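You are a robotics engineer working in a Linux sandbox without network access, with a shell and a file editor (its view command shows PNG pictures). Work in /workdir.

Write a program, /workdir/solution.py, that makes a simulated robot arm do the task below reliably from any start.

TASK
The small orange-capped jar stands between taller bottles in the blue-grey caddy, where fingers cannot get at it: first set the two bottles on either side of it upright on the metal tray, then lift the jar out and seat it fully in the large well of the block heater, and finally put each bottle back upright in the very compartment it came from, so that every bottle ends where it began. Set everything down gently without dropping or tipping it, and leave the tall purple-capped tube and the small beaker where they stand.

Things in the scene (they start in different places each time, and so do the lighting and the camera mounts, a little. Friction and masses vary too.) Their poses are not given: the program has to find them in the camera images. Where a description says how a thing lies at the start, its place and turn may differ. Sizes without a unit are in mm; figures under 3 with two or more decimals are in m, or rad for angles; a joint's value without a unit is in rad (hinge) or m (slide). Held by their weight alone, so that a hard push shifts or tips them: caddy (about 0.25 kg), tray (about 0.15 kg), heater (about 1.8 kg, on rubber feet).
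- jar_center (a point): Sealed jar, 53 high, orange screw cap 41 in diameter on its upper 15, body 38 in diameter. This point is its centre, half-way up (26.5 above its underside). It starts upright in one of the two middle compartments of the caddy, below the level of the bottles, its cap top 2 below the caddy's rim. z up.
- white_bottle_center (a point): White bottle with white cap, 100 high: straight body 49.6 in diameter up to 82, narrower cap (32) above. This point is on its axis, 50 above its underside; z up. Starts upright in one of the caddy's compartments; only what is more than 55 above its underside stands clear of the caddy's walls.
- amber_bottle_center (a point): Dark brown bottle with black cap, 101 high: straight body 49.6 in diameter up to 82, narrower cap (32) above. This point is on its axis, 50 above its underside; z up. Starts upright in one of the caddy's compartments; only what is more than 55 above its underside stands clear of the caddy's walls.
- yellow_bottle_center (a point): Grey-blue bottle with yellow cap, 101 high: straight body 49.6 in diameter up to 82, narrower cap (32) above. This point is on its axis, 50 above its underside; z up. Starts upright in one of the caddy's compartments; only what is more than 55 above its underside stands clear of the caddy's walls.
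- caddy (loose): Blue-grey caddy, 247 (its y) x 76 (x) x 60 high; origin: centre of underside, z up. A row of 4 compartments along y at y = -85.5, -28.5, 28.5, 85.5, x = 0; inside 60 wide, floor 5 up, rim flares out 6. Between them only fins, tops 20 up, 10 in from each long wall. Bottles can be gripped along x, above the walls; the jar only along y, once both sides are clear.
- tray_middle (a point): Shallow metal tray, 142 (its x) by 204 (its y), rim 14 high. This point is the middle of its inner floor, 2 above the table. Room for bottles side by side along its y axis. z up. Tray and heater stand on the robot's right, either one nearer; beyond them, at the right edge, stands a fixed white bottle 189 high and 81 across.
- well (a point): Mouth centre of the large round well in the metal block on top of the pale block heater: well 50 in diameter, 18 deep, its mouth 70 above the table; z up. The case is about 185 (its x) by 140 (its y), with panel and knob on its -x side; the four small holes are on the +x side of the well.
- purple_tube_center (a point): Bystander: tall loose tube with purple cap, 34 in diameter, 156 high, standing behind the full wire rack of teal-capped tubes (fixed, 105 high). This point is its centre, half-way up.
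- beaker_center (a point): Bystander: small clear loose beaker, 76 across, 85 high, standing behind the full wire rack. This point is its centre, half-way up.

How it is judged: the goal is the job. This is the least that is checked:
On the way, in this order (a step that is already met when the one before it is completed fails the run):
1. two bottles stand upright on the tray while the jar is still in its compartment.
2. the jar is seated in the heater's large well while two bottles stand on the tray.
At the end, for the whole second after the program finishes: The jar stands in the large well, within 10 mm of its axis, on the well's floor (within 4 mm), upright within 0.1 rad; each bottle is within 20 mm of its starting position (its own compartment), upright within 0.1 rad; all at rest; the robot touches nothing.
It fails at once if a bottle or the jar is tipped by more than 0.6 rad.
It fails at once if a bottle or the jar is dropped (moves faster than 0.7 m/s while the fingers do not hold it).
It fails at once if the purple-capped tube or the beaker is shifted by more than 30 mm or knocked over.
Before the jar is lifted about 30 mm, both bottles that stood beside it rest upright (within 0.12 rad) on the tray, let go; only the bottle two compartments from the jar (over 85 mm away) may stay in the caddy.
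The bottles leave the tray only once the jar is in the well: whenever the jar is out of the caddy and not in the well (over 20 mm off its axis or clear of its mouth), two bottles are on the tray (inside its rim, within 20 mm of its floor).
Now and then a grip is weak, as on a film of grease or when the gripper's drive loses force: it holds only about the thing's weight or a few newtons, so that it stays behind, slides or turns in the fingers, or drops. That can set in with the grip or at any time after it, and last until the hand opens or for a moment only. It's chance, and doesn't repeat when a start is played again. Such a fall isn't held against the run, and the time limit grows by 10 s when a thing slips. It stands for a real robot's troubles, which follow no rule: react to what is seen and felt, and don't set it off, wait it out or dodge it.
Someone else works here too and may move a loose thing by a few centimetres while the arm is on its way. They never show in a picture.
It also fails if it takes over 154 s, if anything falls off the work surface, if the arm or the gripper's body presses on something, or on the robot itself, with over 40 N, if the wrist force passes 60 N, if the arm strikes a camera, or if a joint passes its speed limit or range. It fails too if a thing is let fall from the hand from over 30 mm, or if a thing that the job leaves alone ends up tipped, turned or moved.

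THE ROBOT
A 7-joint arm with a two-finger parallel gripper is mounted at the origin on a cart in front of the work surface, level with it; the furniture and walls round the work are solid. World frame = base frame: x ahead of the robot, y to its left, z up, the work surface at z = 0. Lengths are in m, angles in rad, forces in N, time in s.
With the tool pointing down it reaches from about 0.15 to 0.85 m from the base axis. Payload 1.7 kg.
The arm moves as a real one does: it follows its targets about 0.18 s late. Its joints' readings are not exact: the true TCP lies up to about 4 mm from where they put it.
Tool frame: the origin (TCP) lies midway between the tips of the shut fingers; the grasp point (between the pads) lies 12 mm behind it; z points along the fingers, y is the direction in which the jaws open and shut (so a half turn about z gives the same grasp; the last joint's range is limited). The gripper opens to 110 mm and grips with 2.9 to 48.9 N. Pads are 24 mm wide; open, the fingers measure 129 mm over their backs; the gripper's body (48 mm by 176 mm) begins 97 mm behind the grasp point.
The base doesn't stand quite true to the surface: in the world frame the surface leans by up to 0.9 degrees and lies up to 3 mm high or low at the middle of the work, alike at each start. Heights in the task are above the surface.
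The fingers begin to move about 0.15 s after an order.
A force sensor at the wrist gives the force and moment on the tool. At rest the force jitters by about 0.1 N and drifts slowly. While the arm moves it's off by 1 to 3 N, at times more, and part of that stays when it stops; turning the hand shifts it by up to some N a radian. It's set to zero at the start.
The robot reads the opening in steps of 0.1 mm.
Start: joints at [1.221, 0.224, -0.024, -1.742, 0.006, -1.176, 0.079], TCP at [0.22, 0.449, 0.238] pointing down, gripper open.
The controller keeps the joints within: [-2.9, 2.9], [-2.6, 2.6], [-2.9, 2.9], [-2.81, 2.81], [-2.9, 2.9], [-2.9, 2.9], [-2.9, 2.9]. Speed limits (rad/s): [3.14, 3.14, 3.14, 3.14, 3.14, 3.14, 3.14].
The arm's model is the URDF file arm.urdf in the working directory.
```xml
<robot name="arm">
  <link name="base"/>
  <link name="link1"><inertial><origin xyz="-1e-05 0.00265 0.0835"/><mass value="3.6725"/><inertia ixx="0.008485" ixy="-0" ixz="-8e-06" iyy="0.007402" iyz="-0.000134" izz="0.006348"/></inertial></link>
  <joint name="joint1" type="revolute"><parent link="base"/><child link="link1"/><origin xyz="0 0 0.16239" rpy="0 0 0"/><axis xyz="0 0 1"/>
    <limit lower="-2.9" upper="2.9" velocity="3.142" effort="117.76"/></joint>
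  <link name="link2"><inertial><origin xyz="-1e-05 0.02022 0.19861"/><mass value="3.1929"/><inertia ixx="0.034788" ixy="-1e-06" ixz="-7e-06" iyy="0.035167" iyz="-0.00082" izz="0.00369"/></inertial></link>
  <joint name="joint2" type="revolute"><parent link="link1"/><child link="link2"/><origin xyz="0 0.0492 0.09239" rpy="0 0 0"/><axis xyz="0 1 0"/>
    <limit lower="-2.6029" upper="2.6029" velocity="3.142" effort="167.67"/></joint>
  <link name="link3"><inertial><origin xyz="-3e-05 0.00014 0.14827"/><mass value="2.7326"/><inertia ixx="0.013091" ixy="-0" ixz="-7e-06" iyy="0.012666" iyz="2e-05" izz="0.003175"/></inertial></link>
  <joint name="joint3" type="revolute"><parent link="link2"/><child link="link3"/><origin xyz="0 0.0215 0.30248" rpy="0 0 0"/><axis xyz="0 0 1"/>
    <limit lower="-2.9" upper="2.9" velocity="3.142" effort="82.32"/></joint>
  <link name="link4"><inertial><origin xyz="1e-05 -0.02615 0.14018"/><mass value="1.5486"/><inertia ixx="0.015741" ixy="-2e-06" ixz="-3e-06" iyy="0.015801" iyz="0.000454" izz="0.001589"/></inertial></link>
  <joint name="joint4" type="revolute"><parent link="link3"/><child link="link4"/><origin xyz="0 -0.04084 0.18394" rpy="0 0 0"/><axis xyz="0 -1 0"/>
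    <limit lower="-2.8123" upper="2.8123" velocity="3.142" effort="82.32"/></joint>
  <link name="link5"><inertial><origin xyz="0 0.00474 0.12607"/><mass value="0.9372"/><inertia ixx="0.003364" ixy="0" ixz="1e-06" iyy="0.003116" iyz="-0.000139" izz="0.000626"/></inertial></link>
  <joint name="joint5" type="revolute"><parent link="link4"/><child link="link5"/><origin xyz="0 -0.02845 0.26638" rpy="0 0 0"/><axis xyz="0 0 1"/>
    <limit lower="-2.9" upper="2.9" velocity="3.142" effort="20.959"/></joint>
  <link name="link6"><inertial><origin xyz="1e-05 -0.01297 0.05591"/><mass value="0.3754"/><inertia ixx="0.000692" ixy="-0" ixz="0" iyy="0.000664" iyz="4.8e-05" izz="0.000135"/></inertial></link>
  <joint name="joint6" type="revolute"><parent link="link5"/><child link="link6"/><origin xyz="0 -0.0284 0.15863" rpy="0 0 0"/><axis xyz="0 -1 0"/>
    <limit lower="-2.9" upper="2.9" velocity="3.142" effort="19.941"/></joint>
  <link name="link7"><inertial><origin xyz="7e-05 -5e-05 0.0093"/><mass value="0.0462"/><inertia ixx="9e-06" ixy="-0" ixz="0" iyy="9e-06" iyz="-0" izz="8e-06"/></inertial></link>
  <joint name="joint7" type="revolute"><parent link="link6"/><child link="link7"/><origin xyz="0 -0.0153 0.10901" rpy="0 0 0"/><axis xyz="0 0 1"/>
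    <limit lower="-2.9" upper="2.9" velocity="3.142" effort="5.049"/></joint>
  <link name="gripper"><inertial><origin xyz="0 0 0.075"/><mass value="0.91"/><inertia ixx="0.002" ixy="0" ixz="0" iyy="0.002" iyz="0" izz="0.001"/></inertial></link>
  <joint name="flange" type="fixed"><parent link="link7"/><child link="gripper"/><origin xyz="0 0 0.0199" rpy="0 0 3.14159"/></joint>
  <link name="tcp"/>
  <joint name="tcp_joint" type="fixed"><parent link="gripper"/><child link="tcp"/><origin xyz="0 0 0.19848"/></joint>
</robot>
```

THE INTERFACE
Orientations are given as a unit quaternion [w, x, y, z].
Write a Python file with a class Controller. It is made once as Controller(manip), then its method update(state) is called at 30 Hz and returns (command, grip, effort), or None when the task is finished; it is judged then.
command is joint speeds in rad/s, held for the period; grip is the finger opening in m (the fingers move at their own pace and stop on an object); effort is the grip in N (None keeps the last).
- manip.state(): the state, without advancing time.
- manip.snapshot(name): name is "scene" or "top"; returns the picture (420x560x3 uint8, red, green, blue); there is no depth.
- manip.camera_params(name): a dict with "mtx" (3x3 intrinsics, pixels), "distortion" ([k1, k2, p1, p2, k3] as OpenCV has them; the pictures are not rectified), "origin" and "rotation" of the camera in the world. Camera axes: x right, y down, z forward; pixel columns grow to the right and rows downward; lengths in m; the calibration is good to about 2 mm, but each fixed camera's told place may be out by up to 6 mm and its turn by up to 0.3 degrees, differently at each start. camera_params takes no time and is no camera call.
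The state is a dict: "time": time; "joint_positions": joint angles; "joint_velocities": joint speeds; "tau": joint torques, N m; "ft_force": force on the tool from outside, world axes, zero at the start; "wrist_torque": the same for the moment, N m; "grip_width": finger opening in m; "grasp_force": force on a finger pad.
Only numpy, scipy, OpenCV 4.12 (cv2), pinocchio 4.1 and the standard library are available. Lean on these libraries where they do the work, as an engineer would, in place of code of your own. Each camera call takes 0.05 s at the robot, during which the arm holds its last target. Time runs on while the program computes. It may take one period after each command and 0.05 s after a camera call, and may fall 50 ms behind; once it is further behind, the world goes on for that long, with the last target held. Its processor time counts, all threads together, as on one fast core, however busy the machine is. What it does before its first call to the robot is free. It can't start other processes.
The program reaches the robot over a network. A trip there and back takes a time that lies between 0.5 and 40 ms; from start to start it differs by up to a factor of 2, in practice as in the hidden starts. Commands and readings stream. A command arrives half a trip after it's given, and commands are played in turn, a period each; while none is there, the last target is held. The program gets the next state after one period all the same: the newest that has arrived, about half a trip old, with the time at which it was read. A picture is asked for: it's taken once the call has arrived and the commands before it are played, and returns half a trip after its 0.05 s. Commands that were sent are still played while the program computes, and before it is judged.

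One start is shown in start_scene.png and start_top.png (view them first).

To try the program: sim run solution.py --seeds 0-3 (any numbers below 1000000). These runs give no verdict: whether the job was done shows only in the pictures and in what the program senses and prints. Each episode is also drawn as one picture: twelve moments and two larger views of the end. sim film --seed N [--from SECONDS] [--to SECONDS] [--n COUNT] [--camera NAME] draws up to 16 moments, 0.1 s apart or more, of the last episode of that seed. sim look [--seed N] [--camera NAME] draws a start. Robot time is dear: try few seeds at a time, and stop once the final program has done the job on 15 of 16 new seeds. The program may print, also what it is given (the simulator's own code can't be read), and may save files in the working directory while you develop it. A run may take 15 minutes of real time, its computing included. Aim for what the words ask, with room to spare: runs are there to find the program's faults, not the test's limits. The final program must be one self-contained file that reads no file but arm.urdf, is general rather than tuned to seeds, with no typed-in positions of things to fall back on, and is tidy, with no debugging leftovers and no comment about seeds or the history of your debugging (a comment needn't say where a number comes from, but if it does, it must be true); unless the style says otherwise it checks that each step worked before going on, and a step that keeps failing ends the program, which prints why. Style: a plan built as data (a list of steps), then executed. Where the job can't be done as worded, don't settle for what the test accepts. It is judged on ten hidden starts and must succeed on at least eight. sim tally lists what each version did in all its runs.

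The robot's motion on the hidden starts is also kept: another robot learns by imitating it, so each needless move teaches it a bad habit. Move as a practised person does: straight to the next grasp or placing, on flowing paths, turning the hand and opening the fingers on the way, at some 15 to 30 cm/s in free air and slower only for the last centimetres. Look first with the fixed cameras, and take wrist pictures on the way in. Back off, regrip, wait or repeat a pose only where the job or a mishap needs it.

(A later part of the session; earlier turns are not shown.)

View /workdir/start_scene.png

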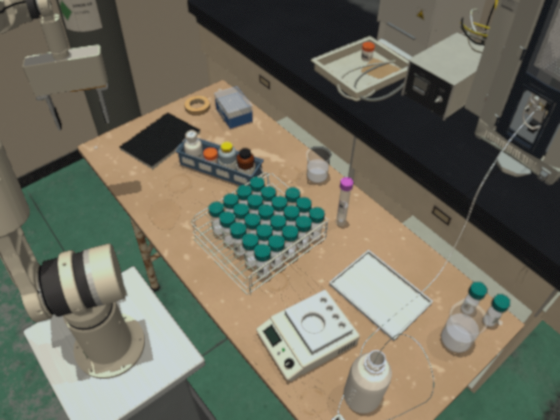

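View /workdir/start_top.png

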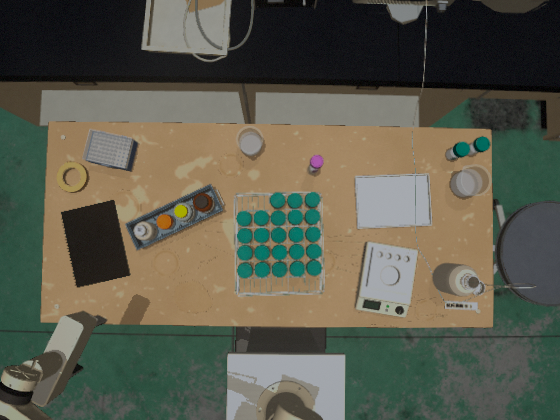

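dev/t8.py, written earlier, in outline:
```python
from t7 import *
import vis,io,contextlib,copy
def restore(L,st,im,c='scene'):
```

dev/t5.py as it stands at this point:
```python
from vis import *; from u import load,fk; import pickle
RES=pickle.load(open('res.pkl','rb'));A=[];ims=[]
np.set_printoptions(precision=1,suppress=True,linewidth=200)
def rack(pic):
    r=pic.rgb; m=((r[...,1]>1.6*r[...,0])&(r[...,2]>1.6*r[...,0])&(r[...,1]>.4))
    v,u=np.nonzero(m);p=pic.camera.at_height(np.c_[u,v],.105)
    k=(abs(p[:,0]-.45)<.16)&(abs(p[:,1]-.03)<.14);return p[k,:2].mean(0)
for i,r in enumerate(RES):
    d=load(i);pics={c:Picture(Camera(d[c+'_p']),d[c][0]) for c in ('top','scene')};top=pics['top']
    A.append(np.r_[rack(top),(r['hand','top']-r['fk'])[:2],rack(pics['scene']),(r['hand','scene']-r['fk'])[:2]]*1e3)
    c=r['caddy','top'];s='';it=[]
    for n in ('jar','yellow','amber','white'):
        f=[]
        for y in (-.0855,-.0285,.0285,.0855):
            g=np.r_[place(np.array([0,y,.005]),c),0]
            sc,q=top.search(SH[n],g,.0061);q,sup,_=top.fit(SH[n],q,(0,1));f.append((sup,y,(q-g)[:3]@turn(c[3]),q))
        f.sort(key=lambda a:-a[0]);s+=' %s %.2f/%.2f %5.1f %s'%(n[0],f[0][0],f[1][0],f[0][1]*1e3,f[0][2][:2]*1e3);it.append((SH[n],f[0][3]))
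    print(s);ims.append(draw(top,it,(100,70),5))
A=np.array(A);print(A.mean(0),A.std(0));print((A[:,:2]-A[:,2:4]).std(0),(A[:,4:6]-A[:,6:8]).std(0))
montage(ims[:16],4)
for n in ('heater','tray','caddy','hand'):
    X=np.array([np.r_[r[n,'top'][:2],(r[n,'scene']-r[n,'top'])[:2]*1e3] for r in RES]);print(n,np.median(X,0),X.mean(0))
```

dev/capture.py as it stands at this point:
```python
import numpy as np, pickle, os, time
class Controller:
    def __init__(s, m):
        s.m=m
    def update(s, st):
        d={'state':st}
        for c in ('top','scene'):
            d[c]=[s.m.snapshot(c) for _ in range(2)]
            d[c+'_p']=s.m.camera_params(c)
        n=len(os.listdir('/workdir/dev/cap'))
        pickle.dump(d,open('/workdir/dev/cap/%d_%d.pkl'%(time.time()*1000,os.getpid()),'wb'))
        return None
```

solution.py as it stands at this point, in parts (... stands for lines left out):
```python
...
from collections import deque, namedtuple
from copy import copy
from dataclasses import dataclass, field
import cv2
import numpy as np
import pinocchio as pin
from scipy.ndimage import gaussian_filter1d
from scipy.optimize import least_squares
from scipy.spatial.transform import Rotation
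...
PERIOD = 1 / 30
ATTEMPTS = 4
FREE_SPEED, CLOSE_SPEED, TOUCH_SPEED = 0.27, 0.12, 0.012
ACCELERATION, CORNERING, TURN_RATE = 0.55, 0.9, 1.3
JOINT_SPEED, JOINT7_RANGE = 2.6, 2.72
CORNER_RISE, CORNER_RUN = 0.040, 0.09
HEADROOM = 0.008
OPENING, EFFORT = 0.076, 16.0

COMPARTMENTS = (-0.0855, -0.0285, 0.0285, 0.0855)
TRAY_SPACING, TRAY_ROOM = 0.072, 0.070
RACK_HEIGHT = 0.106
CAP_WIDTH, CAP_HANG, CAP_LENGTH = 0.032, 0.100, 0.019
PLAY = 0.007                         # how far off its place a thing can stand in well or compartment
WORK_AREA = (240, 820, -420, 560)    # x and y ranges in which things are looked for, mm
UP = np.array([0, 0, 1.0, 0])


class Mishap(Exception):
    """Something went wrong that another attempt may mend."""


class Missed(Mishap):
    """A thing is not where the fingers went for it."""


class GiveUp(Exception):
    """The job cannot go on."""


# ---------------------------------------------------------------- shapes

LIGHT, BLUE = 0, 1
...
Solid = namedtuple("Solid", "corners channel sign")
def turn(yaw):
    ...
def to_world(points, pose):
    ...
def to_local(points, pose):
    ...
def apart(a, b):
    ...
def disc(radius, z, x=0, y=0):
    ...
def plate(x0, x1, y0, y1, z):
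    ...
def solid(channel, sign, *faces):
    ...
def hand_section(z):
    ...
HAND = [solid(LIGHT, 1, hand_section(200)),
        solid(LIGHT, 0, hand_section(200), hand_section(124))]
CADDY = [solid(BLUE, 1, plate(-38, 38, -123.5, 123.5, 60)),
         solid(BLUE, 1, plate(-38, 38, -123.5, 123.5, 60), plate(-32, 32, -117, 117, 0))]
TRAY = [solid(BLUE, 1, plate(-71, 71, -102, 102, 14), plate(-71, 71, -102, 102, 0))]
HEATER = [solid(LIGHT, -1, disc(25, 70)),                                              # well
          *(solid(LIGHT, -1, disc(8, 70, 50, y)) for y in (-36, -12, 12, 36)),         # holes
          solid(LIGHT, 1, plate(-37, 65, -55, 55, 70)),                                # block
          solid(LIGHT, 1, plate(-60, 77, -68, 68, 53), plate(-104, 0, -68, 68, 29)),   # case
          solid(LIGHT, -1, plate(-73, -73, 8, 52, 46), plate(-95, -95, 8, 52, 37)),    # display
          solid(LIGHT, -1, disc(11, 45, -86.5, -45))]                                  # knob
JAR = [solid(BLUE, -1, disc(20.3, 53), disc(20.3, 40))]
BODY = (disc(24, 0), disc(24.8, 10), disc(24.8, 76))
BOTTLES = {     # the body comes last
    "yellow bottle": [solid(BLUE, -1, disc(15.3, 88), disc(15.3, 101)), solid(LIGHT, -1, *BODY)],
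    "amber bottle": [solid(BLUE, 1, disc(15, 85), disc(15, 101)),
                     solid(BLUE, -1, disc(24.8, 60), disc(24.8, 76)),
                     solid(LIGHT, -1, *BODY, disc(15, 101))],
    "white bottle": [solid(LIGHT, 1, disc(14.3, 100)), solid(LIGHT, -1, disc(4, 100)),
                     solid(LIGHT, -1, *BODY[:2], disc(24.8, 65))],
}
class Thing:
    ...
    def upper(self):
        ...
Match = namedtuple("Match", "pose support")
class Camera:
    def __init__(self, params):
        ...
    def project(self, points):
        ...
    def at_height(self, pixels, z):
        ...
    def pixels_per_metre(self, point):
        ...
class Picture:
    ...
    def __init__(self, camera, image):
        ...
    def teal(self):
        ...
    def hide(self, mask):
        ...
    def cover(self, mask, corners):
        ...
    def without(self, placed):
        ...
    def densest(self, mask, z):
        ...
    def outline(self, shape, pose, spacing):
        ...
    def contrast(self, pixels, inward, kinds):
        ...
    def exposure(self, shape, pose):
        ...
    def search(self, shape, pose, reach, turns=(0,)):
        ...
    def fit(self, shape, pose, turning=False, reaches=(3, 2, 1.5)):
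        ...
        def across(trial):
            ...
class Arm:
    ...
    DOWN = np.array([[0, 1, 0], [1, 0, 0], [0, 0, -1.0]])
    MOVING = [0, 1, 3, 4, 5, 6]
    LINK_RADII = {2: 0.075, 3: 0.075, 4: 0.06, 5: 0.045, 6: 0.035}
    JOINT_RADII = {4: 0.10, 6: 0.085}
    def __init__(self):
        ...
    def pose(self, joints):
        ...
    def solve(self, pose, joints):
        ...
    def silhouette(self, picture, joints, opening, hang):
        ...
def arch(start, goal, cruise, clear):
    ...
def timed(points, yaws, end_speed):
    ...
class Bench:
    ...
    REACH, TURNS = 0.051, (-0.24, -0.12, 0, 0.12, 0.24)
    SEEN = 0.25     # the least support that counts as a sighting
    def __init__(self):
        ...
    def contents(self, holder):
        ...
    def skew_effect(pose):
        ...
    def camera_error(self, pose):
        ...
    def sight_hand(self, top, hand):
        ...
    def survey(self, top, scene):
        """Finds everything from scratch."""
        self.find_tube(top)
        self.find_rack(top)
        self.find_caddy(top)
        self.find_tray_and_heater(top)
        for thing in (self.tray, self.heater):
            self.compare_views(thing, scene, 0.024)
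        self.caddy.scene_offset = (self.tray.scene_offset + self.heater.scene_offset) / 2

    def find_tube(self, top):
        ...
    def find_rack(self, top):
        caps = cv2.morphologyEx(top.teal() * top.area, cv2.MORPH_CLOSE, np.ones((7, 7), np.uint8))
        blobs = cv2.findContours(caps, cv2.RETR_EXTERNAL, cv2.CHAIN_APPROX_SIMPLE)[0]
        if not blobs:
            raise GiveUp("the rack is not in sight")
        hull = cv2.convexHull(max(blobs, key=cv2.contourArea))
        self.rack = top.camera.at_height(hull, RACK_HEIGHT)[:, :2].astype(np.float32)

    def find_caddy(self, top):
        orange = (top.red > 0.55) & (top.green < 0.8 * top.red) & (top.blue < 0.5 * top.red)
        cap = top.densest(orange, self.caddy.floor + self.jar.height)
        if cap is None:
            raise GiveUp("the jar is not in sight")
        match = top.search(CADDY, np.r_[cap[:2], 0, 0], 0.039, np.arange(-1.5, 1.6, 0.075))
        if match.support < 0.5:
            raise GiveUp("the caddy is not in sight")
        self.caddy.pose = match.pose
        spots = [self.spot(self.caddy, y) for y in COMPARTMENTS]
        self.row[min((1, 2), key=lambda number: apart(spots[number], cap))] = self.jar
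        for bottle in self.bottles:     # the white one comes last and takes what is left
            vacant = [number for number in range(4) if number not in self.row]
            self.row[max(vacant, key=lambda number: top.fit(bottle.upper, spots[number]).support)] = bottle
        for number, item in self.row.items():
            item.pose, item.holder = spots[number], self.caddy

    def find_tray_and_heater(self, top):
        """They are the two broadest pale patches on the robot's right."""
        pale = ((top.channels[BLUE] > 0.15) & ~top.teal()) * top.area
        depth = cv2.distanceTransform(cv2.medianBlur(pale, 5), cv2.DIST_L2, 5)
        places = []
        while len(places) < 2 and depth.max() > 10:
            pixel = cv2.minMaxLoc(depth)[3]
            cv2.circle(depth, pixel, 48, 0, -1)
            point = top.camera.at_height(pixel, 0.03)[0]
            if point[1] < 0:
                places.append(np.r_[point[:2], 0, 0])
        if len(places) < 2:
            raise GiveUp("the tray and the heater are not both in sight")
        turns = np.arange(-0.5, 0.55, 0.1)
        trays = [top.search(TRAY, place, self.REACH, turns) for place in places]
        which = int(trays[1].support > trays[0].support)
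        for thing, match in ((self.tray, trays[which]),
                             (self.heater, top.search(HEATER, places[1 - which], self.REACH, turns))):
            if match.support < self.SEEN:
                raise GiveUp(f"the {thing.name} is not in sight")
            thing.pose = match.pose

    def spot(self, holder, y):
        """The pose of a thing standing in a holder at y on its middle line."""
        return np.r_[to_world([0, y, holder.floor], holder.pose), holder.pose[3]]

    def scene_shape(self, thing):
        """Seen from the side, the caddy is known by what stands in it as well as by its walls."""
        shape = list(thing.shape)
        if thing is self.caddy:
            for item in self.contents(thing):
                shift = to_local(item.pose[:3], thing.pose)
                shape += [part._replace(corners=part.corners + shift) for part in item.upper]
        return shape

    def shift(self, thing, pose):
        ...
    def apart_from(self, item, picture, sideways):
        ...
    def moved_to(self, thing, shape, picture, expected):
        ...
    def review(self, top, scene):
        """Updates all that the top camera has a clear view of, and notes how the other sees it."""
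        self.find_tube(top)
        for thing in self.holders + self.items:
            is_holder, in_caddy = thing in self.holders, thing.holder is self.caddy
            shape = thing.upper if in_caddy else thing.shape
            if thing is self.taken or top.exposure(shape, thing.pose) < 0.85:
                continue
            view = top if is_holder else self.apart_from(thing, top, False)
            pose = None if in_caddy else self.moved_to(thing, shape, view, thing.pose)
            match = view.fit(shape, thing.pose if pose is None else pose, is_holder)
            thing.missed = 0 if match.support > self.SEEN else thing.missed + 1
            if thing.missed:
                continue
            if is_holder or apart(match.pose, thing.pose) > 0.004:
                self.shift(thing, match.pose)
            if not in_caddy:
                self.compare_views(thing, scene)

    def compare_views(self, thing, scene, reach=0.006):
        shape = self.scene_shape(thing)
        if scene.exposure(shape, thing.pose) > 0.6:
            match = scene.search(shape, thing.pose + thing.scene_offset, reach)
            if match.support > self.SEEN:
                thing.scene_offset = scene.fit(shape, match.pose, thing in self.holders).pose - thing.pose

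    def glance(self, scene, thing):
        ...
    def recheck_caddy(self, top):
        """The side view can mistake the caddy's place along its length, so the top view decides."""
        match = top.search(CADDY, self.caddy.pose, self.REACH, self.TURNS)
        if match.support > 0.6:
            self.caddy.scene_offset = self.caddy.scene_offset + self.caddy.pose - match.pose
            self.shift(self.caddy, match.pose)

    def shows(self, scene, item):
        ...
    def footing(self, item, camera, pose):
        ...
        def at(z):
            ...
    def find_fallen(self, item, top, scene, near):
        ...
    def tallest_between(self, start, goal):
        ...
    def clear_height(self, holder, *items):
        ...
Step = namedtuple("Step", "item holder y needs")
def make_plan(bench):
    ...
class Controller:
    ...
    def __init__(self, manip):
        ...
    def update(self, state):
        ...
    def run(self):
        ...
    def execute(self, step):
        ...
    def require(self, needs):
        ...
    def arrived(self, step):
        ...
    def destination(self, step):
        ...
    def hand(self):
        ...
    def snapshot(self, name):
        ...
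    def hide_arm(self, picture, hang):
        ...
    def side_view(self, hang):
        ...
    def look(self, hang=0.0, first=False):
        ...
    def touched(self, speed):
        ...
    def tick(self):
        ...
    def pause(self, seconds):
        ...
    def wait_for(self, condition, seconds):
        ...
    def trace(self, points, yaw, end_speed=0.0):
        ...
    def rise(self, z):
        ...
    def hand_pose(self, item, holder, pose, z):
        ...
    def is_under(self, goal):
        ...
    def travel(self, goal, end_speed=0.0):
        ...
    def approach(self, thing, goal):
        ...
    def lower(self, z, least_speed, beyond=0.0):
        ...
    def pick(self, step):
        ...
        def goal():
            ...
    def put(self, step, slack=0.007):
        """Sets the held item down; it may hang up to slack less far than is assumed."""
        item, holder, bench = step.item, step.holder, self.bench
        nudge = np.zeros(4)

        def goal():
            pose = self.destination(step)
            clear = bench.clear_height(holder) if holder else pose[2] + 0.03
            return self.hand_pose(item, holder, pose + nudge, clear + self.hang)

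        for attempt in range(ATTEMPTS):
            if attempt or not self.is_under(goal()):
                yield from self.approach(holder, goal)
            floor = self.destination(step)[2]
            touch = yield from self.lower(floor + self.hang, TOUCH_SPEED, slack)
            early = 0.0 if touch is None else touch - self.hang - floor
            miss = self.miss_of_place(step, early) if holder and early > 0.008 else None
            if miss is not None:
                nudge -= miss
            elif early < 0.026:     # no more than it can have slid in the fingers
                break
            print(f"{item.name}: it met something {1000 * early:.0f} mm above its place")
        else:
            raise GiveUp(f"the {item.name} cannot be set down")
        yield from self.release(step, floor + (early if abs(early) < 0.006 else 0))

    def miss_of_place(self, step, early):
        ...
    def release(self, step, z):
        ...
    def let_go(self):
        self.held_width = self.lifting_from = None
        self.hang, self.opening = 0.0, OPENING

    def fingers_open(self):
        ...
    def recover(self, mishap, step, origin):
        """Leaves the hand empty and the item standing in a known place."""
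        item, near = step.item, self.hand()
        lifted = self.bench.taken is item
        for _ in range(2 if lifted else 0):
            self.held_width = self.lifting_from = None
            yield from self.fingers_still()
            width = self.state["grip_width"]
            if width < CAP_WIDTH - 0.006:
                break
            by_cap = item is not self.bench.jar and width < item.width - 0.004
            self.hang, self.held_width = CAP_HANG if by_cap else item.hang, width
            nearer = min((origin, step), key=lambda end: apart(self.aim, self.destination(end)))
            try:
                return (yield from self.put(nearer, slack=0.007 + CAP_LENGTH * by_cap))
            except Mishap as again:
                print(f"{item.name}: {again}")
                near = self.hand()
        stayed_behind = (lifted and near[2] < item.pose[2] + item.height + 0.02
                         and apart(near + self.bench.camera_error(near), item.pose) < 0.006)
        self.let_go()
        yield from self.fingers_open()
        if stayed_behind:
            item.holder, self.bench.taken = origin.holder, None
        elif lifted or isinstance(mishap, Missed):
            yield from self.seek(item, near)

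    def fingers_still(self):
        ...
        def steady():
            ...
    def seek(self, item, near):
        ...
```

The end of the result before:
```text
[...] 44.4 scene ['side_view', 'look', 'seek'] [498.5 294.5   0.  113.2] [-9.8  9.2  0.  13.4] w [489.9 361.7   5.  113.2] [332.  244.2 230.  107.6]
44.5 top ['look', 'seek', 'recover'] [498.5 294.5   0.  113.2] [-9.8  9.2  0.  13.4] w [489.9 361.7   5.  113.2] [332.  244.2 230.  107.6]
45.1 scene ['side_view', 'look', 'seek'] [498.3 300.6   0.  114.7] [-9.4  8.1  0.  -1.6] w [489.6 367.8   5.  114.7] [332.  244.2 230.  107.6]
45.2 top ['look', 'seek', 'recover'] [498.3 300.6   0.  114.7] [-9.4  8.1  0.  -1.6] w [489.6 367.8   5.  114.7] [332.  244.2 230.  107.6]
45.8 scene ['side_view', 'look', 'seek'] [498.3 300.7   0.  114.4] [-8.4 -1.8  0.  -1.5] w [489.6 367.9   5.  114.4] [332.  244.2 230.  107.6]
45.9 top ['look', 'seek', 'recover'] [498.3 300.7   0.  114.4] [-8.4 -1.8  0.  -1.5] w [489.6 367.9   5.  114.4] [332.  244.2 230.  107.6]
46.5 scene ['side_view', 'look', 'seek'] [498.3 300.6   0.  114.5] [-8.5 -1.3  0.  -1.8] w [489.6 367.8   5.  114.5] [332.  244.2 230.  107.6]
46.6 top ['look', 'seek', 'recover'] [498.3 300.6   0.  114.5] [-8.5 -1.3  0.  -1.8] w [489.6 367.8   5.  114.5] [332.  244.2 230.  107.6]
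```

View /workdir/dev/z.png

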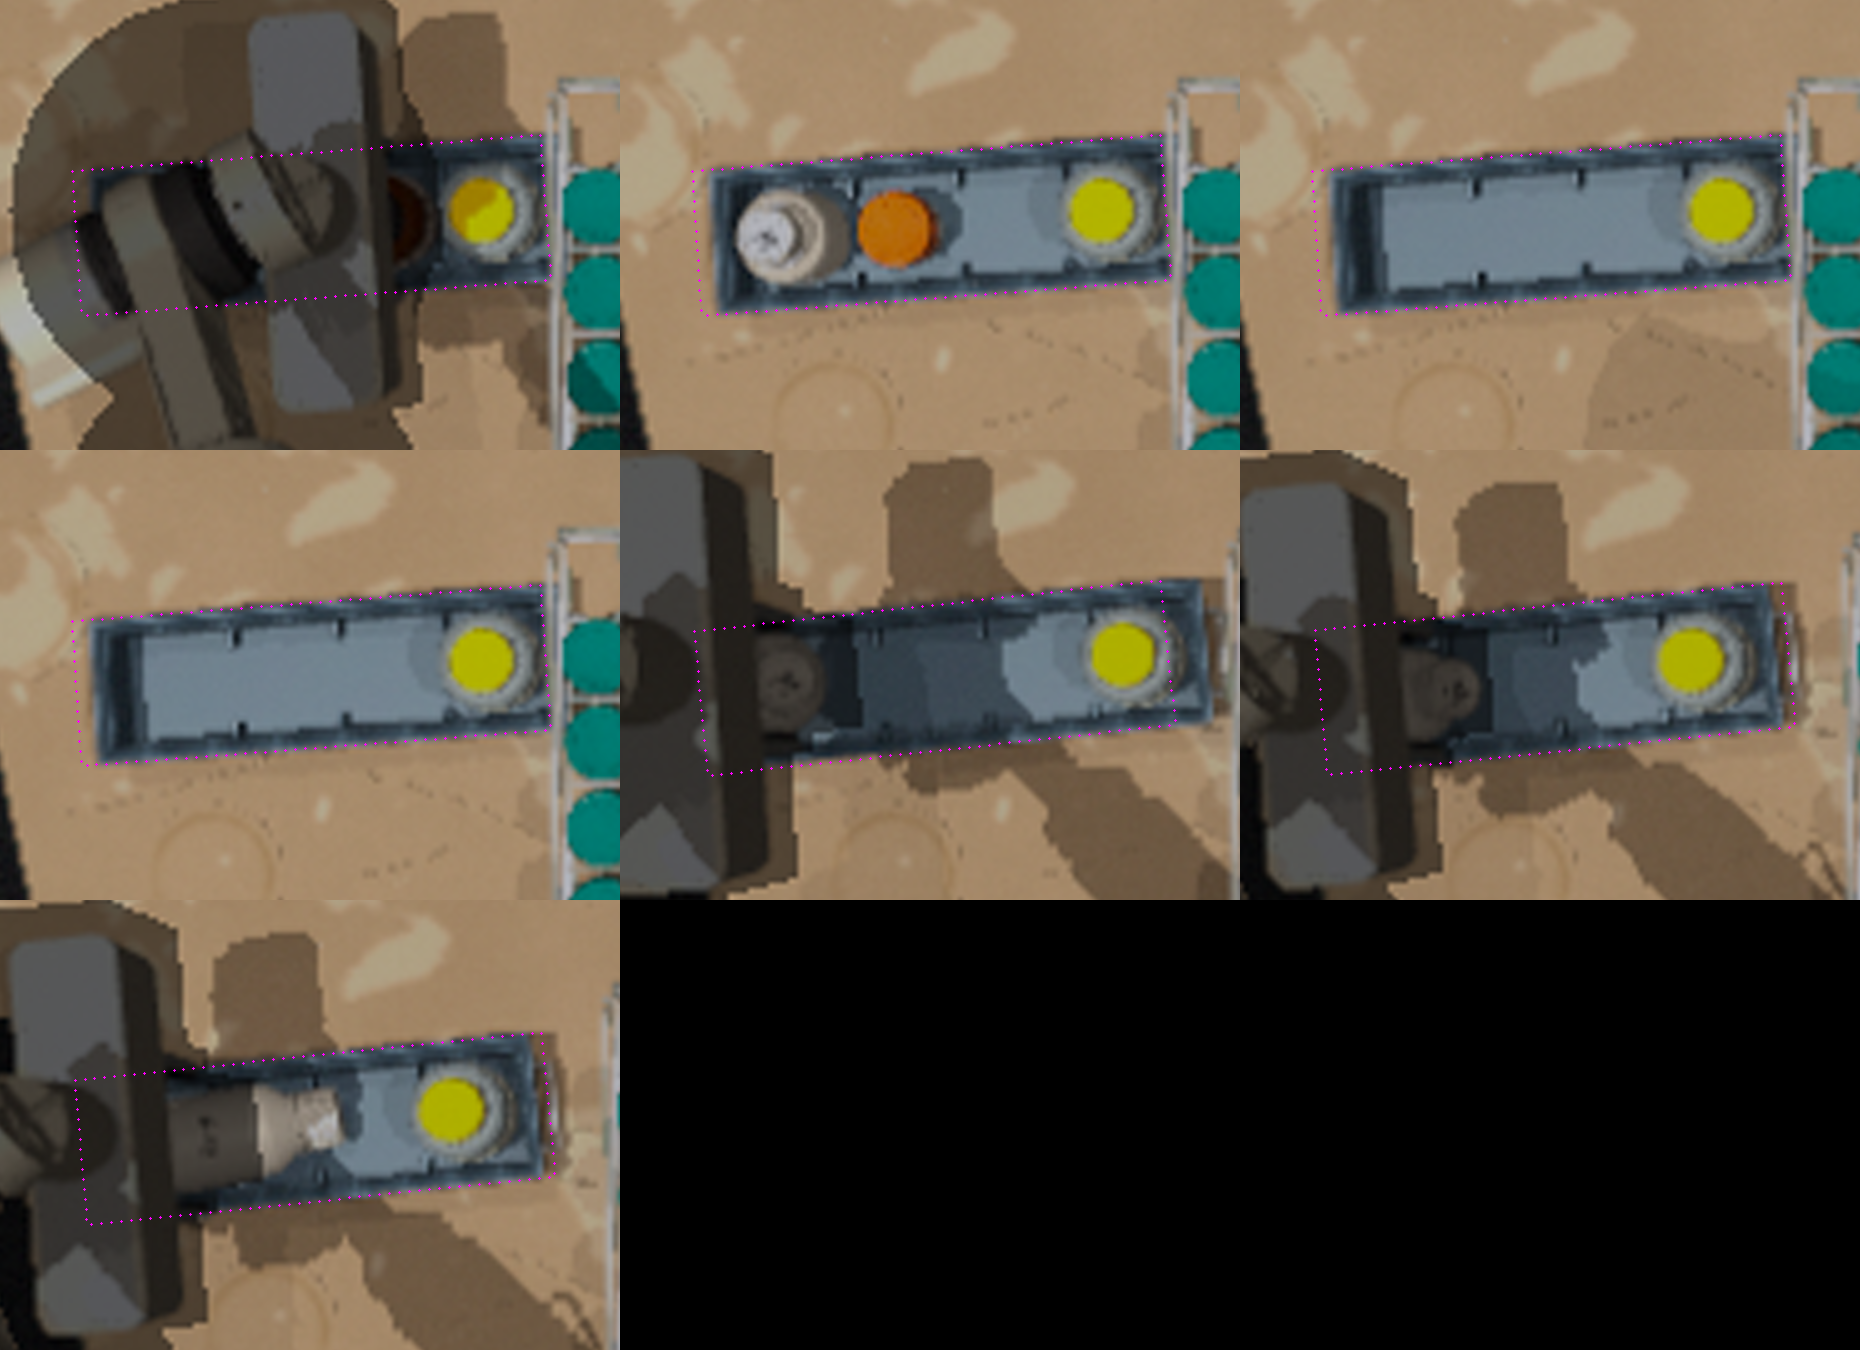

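```bash
cd /workdir; python3 - <<'E'
s=open('solution.py').read()
def rep(a,b):
    global s
    assert s.count(a)==1,(s.count(a),a); s=s.replace(a,b)
def block(a,b,new):
    global s
    i=s.index(a);j=s.index(b,i) if b else len(s); s=s[:i]+new+s[j:]
s=s.replace("scene_shape","full_shape")
rep('"""Seen from the side, the caddy is known by what stands in it as well as by its walls."""','"""The caddy is known by what stands in it as well as by its walls."""')
rep('''        self.find_rack(top)
        self.find_caddy(top)
''','''        self.find_rack(top)
        self.hide_rack(top)
        self.find_caddy(top)
''')
rep('''    def find_caddy(''','''    def hide_rack(self, top):
        """The rack's wires overhang their neighbours and would pass for edges of these."""
        mask, margin = np.zeros_like(top.area), disc(RACK_MARGIN, 1000 * RACK_HEIGHT)
        top.cover(mask, np.pad(self.rack, ((0, 0), (0, 1)))[:, None] + margin)
        top.hide(mask > 0)

    def find_caddy(''')
rep("RACK_HEIGHT = 0.106","RACK_HEIGHT = 0.106\nRACK_MARGIN = 20                     # how far the rack's frame reaches beyond its caps, mm")
block("        for bottle in self.bottles:     # the white","    def find_tray_and_heater",'''        for bottle in self.bottles:     # the white one comes last and takes what is left
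            support = {number: top.search(bottle.upper, spots[number], 0.012).support
                       for number in range(4) if number not in self.row}
            self.row[max(support, key=support.get)] = bottle
        for number, item in self.row.items():
            item.pose, item.holder = spots[number], self.caddy
        caps = self.full_shape(self.caddy)[len(CADDY):]
        self.shift(self.caddy, top.search(caps, self.caddy.pose, 0.015).pose)

''')
rep('''        self.find_tube(top)
        for thing in self.holders + self.items:
            is_holder, in_caddy = thing in self.holders, thing.holder is self.caddy
            shape = thing.upper if in_caddy else thing.shape
            if thing is self.taken or top.exposure(shape, thing.pose) < 0.85:''','''        self.find_tube(top)
        self.hide_rack(top)
        for thing in self.holders + self.items:
            is_holder, in_caddy = thing in self.holders, thing.holder is self.caddy
            shape = thing.upper if in_caddy else self.full_shape(thing)
            if thing is self.taken or top.exposure(shape, thing.pose) < (0.7 if is_holder else 0.85):''')
rep("            if is_holder or apart(match.pose, thing.pose) > 0.004:","            if apart(match.pose, thing.pose) > (0.0015 if is_holder else 0.004):")
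rep("        match = top.search(CADDY, self.caddy.pose, self.REACH, self.TURNS)\n        if match.support > 0.6:","        self.hide_rack(top)\n        match = top.search(self.full_shape(self.caddy), self.caddy.pose, self.REACH, self.TURNS)\n        if match.support > 0.5:")
rep('''class GiveUp(''','''class Blocked(Mishap):
    """A thing met something on the way to its place, and may have turned in the fingers."""


class GiveUp(''')
block("            miss = self.miss_of_place(step, early)","        else:\n            raise GiveUp(f\"the {item.name} cannot be set",'''            if early > LONGEST_SLIDE:
                raise Blocked(f"it met something {1000 * early:.0f} mm above its place")
            miss = self.miss_of_place(step, early) if holder and early > 0.008 else None
            if miss is None:
                break
            print(f"{item.name}: it is caught {1000 * np.linalg.norm(miss):.0f} mm aside of its place")
            nudge -= miss
''')
rep("PLAY = 0.007 ","LONGEST_SLIDE = 0.028                # how far a thing can slide down and still be held as before\nPLAY = 0.007 ")
rep('''            nearer = min((origin, step), key=lambda end: apart(self.aim, self.destination(end)))
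            try:
                return (yield from self.put(nearer, slack''','''            ends = [origin] if isinstance(mishap, Blocked) else [origin, step]
            nearer = min(ends, key=lambda end: apart(self.aim, self.destination(end)))
            try:
                return (yield from self.put(nearer, slack''')
rep('''                print(f"{item.name}: {again}")
                near = self.hand()
''','''                print(f"{item.name}: {again}")
                mishap, near = again, self.hand()
''')
block("        for _ in range(2 if lifted else 0):","            self.held_width = self.lifting_from","        for attempt in range(ATTEMPTS if lifted else 0):\n")
rep('''            by_cap = item is not''','''            if attempt == ATTEMPTS - 1:
                raise GiveUp(f"the {item.name} cannot be set down anywhere")
            by_cap = item is not''')
open('solution.py','w').write(s)
E
mkdir -p dev/set4; mv dev/log/* dev/set4; sed -i "s/range(2)/range(1)/; s|/workdir/dev/cap/%d|/workdir/dev/cap/n%d|" dev/capture.py; sim run dev/capture.py --seeds 1000-1039 | grep -c ran; cd dev/cap; i=24; for f in n*; do mv $f c$i.pkl; i=$((i+1)); done; cd ..; sed -i 's/scene_shape/full_shape/g' t*.py; cat > t15.py <<'E'
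from t8 import *
ims=[]
for i in range(64):
    d=load(i);m=Fake({c:d[c+'_p'] for c in ('top','scene')});m.im={c:d[c][0] for c in m.P};m.st=d['state']
    C=Controller(m);t=time.process_time()
    try: top,scene=C.look(first=True)
    except GiveUp as e: print(i,e);continue
    t=time.process_time()-t;b=C.bench
    off=[to_local(top.search(it.upper,it.pose,.009).pose[:3],b.caddy.pose)[:2]-[0,COMPARTMENTS[k]] for k,it in b.row.items()]
    rim=to_local(top.fit(CADDY,b.caddy.pose,True).pose[:3],b.caddy.pose)[:2]*1e3
    print(i,'%.2f'%t,''.join(b.row[k].name[0] for k in range(4)),b.tube.pose is not None,'%.2f'%top.search(HAND,C.hand(),.02).support,len(b.sightings),'items %.1f'%(np.abs(off).max()*1e3),'rim',rim,[it.missed for it in b.items],*['%s %.2f/%.2f'%(h.name[0],top.fit(b.full_shape(h),h.pose).support,top.exposure(b.full_shape(h),h.pose)) for h in b.holders],(b.caddy.scene_offset-b.tray.scene_offset)[:2]*1e3,(b.heater.scene_offset-b.tray.scene_offset)[:2]*1e3)
    if i in(0,8,22,14,23,2):ims.append(show(top,d['top'][0],[(b.full_shape(h),h.pose) for h in b.holders],(330,200),2))
vis.montage(ims,3,'dev/z.png')
E
OMP_NUM_THREADS=1 python3 t15.py
```

View /workdir/dev/z.png

```text
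40
0 0.58 wjya True 0.00 1 items 0.3 rim [ 0.2 -0.3] [0, 0, 0, 0] h 0.65/1.00 t 0.90/1.00 c 0.96/0.89 [-1.   1.3] [-3.5 -3.7]
1 0.49 ayjw True 0.00 1 items 0.6 rim [-0.6  0. ] [0, 0, 0, 0] h 0.70/1.00 t 0.91/1.00 c 0.96/1.00 [-0.9  0.4] [-1.4 -2.9]
2 0.50 ajwy True 0.01 1 items 1.3 rim [0.4 0. ] [0, 0, 0, 0] h 0.80/1.00 t 0.93/1.00 c 0.96/0.88 [-1.9 -2.3] [-2.6 -4.1]
3 0.48 wyja True 0.00 1 items 1.2 rim [-0.2 -0.9] [0, 0, 0, 0] h 0.71/1.00 t 0.90/1.00 c 0.98/0.97 [-3.2 -5.1] [-3.  -3.2]
4 0.53 ywja True 0.01 1 items 1.3 rim [-0.1 -0.5] [0, 0, 0, 0] h 0.63/1.00 t 0.94/1.00 c 0.95/0.97 [-7.   0.5] [-6.3 -5.7]
5 0.55 wjay True 0.00 1 items 1.0 rim [ 0.2 -0.5] [0, 0, 0, 0] h 0.65/1.00 t 0.96/1.00 c 0.96/1.00 [-8.2 -1.4] [-5.1 -6.3]
6 0.54 yjwa True 0.00 1 items 1.3 rim [-0.1 -0.7] [0, 0, 0, 0] h 0.74/1.00 t 0.77/1.00 c 0.96/0.95 [-1.2 -0.9] [-1.5 -2.6]
7 0.54 ayjw True 0.00 1 items 1.1 rim [ 1.  -0.1] [0, 0, 0, 0] h 0.74/1.00 t 0.94/1.00 c 0.96/1.00 [ 1.3 -1.9] [-3.3 -4.5]
8 0.51 yjwa True 0.00 1 items 1.3 rim [-0.3 -0.6] [0, 0, 0, 0] h 0.76/1.00 t 0.92/1.00 c 0.97/0.88 [-0.7  1.4] [-0.3 -2.7]
9 0.52 wyja True 0.00 1 items 2.1 rim [ 0.2 -0.8] [0, 0, 0, 0] h 0.66/1.00 t 0.96/1.00 c 0.96/1.00 [-5.8 -4.6] [-5.5 -5.7]
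10 0.50 yajw True 0.00 1 items 1.1 rim [ 0.2 -0.7] [0, 0, 0, 0] h 0.74/1.00 t 0.92/1.00 c 0.96/1.00 [0.5 4. ] [-0.5 -2.4]
11 0.49 wajy True 0.00 1 items 1.7 rim [ 0.  -0.5] [0, 0, 0, 0] h 0.85/1.00 t 0.90/1.00 c 0.96/1.00 [-2.  -2.3] [-2.1 -3.3]
12 0.47 wjya True 0.01 1 items 0.7 rim [ 0.1 -0.3] [0, 0, 0, 0] h 0.63/1.00 t 0.93/1.00 c 0.97/1.00 [-5.8 -2.5] [-5.1 -5.7]
13 0.48 yjwa True 0.01 1 items 0.6 rim [-0.1 -0.6] [0, 0, 0, 0] h 0.78/1.00 t 0.83/1.00 c 0.97/0.98 [-1.4 -1.7] [-1.8 -2.8]
14 0.48 wajy True 0.01 1 items 1.2 rim [ 0.  -0.4] [0, 0, 0, 0] h 0.78/1.00 t 0.92/1.00 c 0.97/0.96 [0.1 0.2] [-1.5 -3.4]
15 0.47 yajw True 0.00 1 items 1.1 rim [ 0.2 -0.8] [0, 0, 0, 0] h 0.65/1.00 t 0.91/1.00 c 0.96/1.00 [0.9 0.1] [-4.4 -3.4]
16 0.45 wjya True 0.00 1 items 1.0 rim [-0.2 -0.8] [0, 0, 0, 0] h 0.75/1.00 t 0.94/1.00 c 0.97/1.00 [ 0.3 -4.4] [-3.1 -5.1]
17 0.48 yjaw True 0.00 1 items 1.2 rim [ 0.  -0.5] [0, 0, 0, 0] h 0.67/1.00 t 0.94/1.00 c 0.97/1.00 [-6.  -2.2] [-4.7 -6.1]
18 0.52 wyja True 0.00 1 items 2.9 rim [ 0.2 -0.7] [0, 0, 0, 0] h 0.68/1.00 t 0.94/1.00 c 0.95/1.00 [-1.3  0.3] [-4.9 -3.8]
19 0.54 yajw True 0.00 1 items 1.6 rim [ 0.2 -0.8] [0, 0, 0, 0] h 0.73/1.00 t 0.93/1.00 c 0.96/1.00 [-2.7 -1. ] [-1.7 -3.5]
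20 0.57 wjya True 0.00 1 items 1.0 rim [ 0.1 -0.7] [0, 0, 0, 0] h 0.76/1.00 t 0.88/1.00 c 0.96/1.00 [-0.2  5.2] [-0.7 -1.9]
21 0.53 wjya True 0.01 1 items 1.2 rim [ 0.3 -0.8] [0, 0, 0, 0] h 0.75/1.00 t 0.61/1.00 c 0.96/1.00 [ 0.7 -3.5] [-2. -5.]
22 0.49 yajw True 0.00 1 items 1.0 rim [0.2 0.1] [0, 0, 0, 0] h 0.73/1.00 t 0.93/1.00 c 0.97/0.89 [-3.  -5.3] [-3.6 -2.9]
23 0.54 wjay True 0.01 1 items 2.5 rim [ 0.2 -0.3] [0, 0, 0, 0] h 0.89/1.00 t 0.93/1.00 c 0.96/1.00 [-2.5 -0.6] [-3.6 -5.3]
24 0.55 wajy True 0.01 1 items 1.9 rim [-0.3 -0.8] [0, 0, 0, 0] h 0.78/1.00 t 0.96/1.00 c 0.96/1.00 [ 0.7 -2.5] [-1.1 -3.3]
25 0.52 ayjw True 0.01 1 items 1.3 rim [-0.  -0.6] [0, 0, 0, 0] h 0.72/1.00 t 0.92/1.00 c 0.96/0.86 [-1.   0.4] [-4.1 -3.2]
26 0.48 wjya True 0.00 1 items 1.3 rim [-0.  -0.4] [0, 0, 0, 0] h 0.74/1.00 t 0.92/1.00 c 0.97/1.00 [-3.7 -1.5] [-2.  -2.5]
27 0.51 wjya True 0.00 1 items 1.5 rim [-0.1 -0.6] [0, 0, 0, 0] h 0.68/1.00 t 0.91/1.00 c 0.95/1.00 [-5.6 -3.8] [-2.4 -4.6]
28 0.54 yjaw True 0.00 1 items 1.2 rim [-0.4 -0.9] [0, 0, 0, 0] h 0.69/1.00 t 0.92/1.00 c 0.97/1.00 [-4.5 -0.9] [-5.2 -5.2]
29 0.55 wajy True 0.02 1 items 1.4 rim [-0.4 -0.5] [0, 0, 0, 0] h 0.77/1.00 t 0.91/1.00 c 0.97/1.00 [-2.8  2.8] [-0.7 -1.3]
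30 0.54 yjaw True 0.00 1 items 0.7 rim [ 0.3 -0.7] [0, 0, 0, 0] h 0.75/1.00 t 0.92/1.00 c 0.97/1.00 [ 0.5 -0.9] [-4.1 -3.3]
31 0.58 ayjw True 0.00 1 items 1.0 rim [-0.1 -1.2] [0, 0, 0, 0] h 0.65/1.00 t 0.90/1.00 c 0.97/1.00 [-1.3 -8.6] [-2.2 -3.2]
32 0.51 ayjw True 0.01 1 items 1.4 rim [-0.6 -0.4] [0, 0, 0, 0] h 0.66/1.00 t 0.93/1.00 c 0.95/1.00 [2.8 1.3] [-3.2 -3.1]
33 0.49 wyja True 0.00 1 items 1.5 rim [-0.2 -0.5] [0, 0, 0, 0] h 0.77/1.00 t 0.93/1.00 c 0.96/0.92 [ 1.7 -0.4] [-0.4 -3. ]
34 0.51 ajwy True 0.00 1 items 1.1 rim [-0.3 -0.3] [0, 0, 0, 0] h 0.71/1.00 t 0.88/1.00 c 0.94/1.00 [-0.6 -1.3] [-2.4 -3.6]
35 0.54 awjy True 0.00 1 items 1.4 rim [ 0.1 -0.3] [0, 0, 0, 0] h 0.76/1.00 t 0.95/1.00 c 0.95/1.00 [-4.3  2.6] [-1.3 -1.4]
36 0.56 ajyw True 0.02 1 items 1.3 rim [-0.8 -0.6] [0, 0, 0, 0] h 0.82/1.00 t 0.93/1.00 c 0.96/1.00 [-3.  -1.6] [-2. -2.]
37 0.57 yjaw True 0.00 1 items 0.7 rim [ 0.1 -0.7] [0, 0, 0, 0] h 0.79/1.00 t 0.86/1.00 c 0.96/0.97 [-5.8 -6.8] [-3.7 -2.7]
38 0.49 yajw True 0.01 1 items 1.2 rim [-0.4 -0.6] [0, 0, 0, 0] h 0.76/1.00 t 0.92/1.00 c 0.97/1.00 [-3.3 -7.6] [-3.5 -3.3]
39 0.52 wjya True 0.00 1 items 0.6 rim [-0.5 -0.7] [0, 0, 0, 0] h 0.77/1.00 t 0.90/1.00 c 0.96/1.00 [-2.3 -7.3] [-4.  -3.8]
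40 0.48 yjaw True 0.00 1 items 0.9 rim [-0.3 -0.3] [0, 0, 0, 0] h 0.72/1.00 t 0.91/1.00 c 0.96/1.00 [-3.2  1.1] [-6.3 -4.3]
41 0.45 ajwy True 0.00 1 items 0.5 rim [-0.3 -0.4] [0, 0, 0, 0] h 0.72/1.00 t 0.89/1.00 c 0.95/1.00 [ 0.7 -2.5] [-2.7 -4. ]
42 0.49 wajy True 0.01 1 items 0.7 rim [ 0.  -0.8] [0, 0, 0, 0] h 0.75/1.00 t 0.88/1.00 c 0.95/0.97 [-2.6 -2. ] [-2.4 -2.2]
43 0.44 wajy True 0.00 1 items 0.7 rim [-0.2 -0.6] [0, 0, 0, 0] h 0.71/1.00 t 0.93/1.00 c 0.94/1.00 [-2.2 -1.9] [-3.5 -4.9]
44 0.49 wyja True 0.00 1 items 1.2 rim [ 0.5 -0.5] [0, 0, 0, 0] h 0.72/1.00 t 0.95/1.00 c 0.96/1.00 [1.8 0.1] [-3.2 -3.5]
45 0.50 ayjw True 0.00 1 items 1.1 rim [-0.1  0.4] [0, 0, 0, 0] h 0.71/1.00 t 0.93/1.00 c 0.96/0.91 [-4.4 -5.1] [-3.6 -2. ]
46 0.52 awjy True 0.00 1 items 2.8 rim [-0.3 -0.9] [0, 0, 0, 0] h 0.76/1.00 t 0.89/1.00 c 0.92/1.00 [-1.   1.4] [-3.8 -4. ]
47 0.51 ayjw True 0.00 1 items 0.9 rim [-0.4 -0.2] [0, 0, 0, 0] h 0.86/1.00 t 0.73/1.00 c 0.88/1.00 [0.3 0.4] [ 0.2 -2.2]
48 0.51 wjya True 0.00 1 items 1.0 rim [-0.6 -0.3] [0, 0, 0, 0] h 0.72/1.00 t 0.93/1.00 c 0.97/1.00 [-1.5 -2.8] [-3.2 -3.2]
49 0.49 wyja True 0.00 1 items 2.5 rim [-0.2 -0.2] [0, 0, 0, 0] h 0.85/1.00 t 0.71/1.00 c 0.94/0.91 [-3.5 -2.1] [-2.7 -2.8]
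50 0.53 wyja True 0.00 1 items 0.8 rim [ 0.2 -0.2] [0, 0, 0, 0] h 0.72/1.00 t 0.78/1.00 c 0.96/1.00 [ 0.1 -2.1] [-0.6 -3.4]
51 0.50 ajwy True 0.00 1 items 0.9 rim [-0.1 -0.8] [0, 0, 0, 0] h 0.72/1.00 t 0.95/1.00 c 0.95/1.00 [-5.4 -3.4] [-5.1 -5.3]
52 0.43 yjwa True 0.01 1 items 1.3 rim [ 0.3 -0.3] [0, 0, 0, 0] h 0.67/1.00 t 0.90/1.00 c 0.95/0.97 [-0.9 -3.8] [-3.6 -3.8]
53 0.46 ajwy True 0.00 1 items 1.2 rim [-0.1 -0.8] [0, 0, 0, 0] h 0.70/1.00 t 0.76/1.00 c 0.96/1.00 [ 1.9 -0.8] [-0.7 -3.7]
54 0.46 wyja True 0.00 1 items 1.7 rim [-0.2 -1. ] [0, 0, 0, 0] h 0.77/1.00 t 0.69/1.00 c 0.96/1.00 [-2.1  1.5] [-4.1 -4.6]
55 0.50 yajw True 0.00 1 items 0.9 rim [-0.4 -0.5] [0, 0, 0, 0] h 0.70/1.00 t 0.84/1.00 c 0.97/1.00 [-1.4 -1.2] [-1.7 -2.5]
56 0.50 yjaw True 0.00 1 items 0.7 rim [ 0.1 -0.5] [0, 0, 0, 0] h 0.76/1.00 t 0.91/1.00 c 0.97/1.00 [-1.7 -8.4] [-4.5 -4.4]
57 0.52 yjaw True 0.00 1 items 1.6 rim [ 0.3 -0.7] [0, 0, 0, 0] h 0.71/1.00 t 0.91/1.00 c 0.96/0.99 [-4.  -5.3] [-4.  -4.5]
58 0.47 ajyw True 0.00 1 items 0.7 rim [-0.5 -1. ] [0, 0, 0, 0] h 0.80/1.00 t 0.90/1.00 c 0.97/1.00 [ 0.3 -4.6] [-2.5 -4.1]
59 0.50 wjya True 0.00 1 items 1.5 rim [-0.2 -0.3] [0, 0, 0, 0] h 0.75/1.00 t 0.81/1.00 c 0.95/1.00 [-2.8 -2.9] [-3.5 -2.3]
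60 0.49 ayjw True 0.00 1 items 0.8 rim [-0.  -0.3] [0, 0, 0, 0] h 0.73/1.00 t 0.92/1.00 c 0.98/1.00 [0.9 0.1] [ 0.7 -4.2]
61 0.47 wjay True 0.00 1 items 1.8 rim [-0.8 -0.5] [0, 0, 0, 0] h 0.73/1.00 t 0.84/1.00 c 0.94/1.00 [-1.8 -8.2] [-2.7 -4. ]
62 0.49 ajyw True 0.01 1 items 0.8 rim [ 0.  -0.8] [0, 0, 0, 0] h 0.64/1.00 t 0.95/1.00 c 0.97/0.95 [-3.8  0.6] [-5.1 -4.7]
63 0.56 awjy True 0.00 1 items 0.6 rim [-0.4 -0.5] [0, 0, 0, 0] h 0.71/1.00 t 0.94/1.00 c 0.97/1.00 [-1.2 -0.7] [-4.  -4.1]
```

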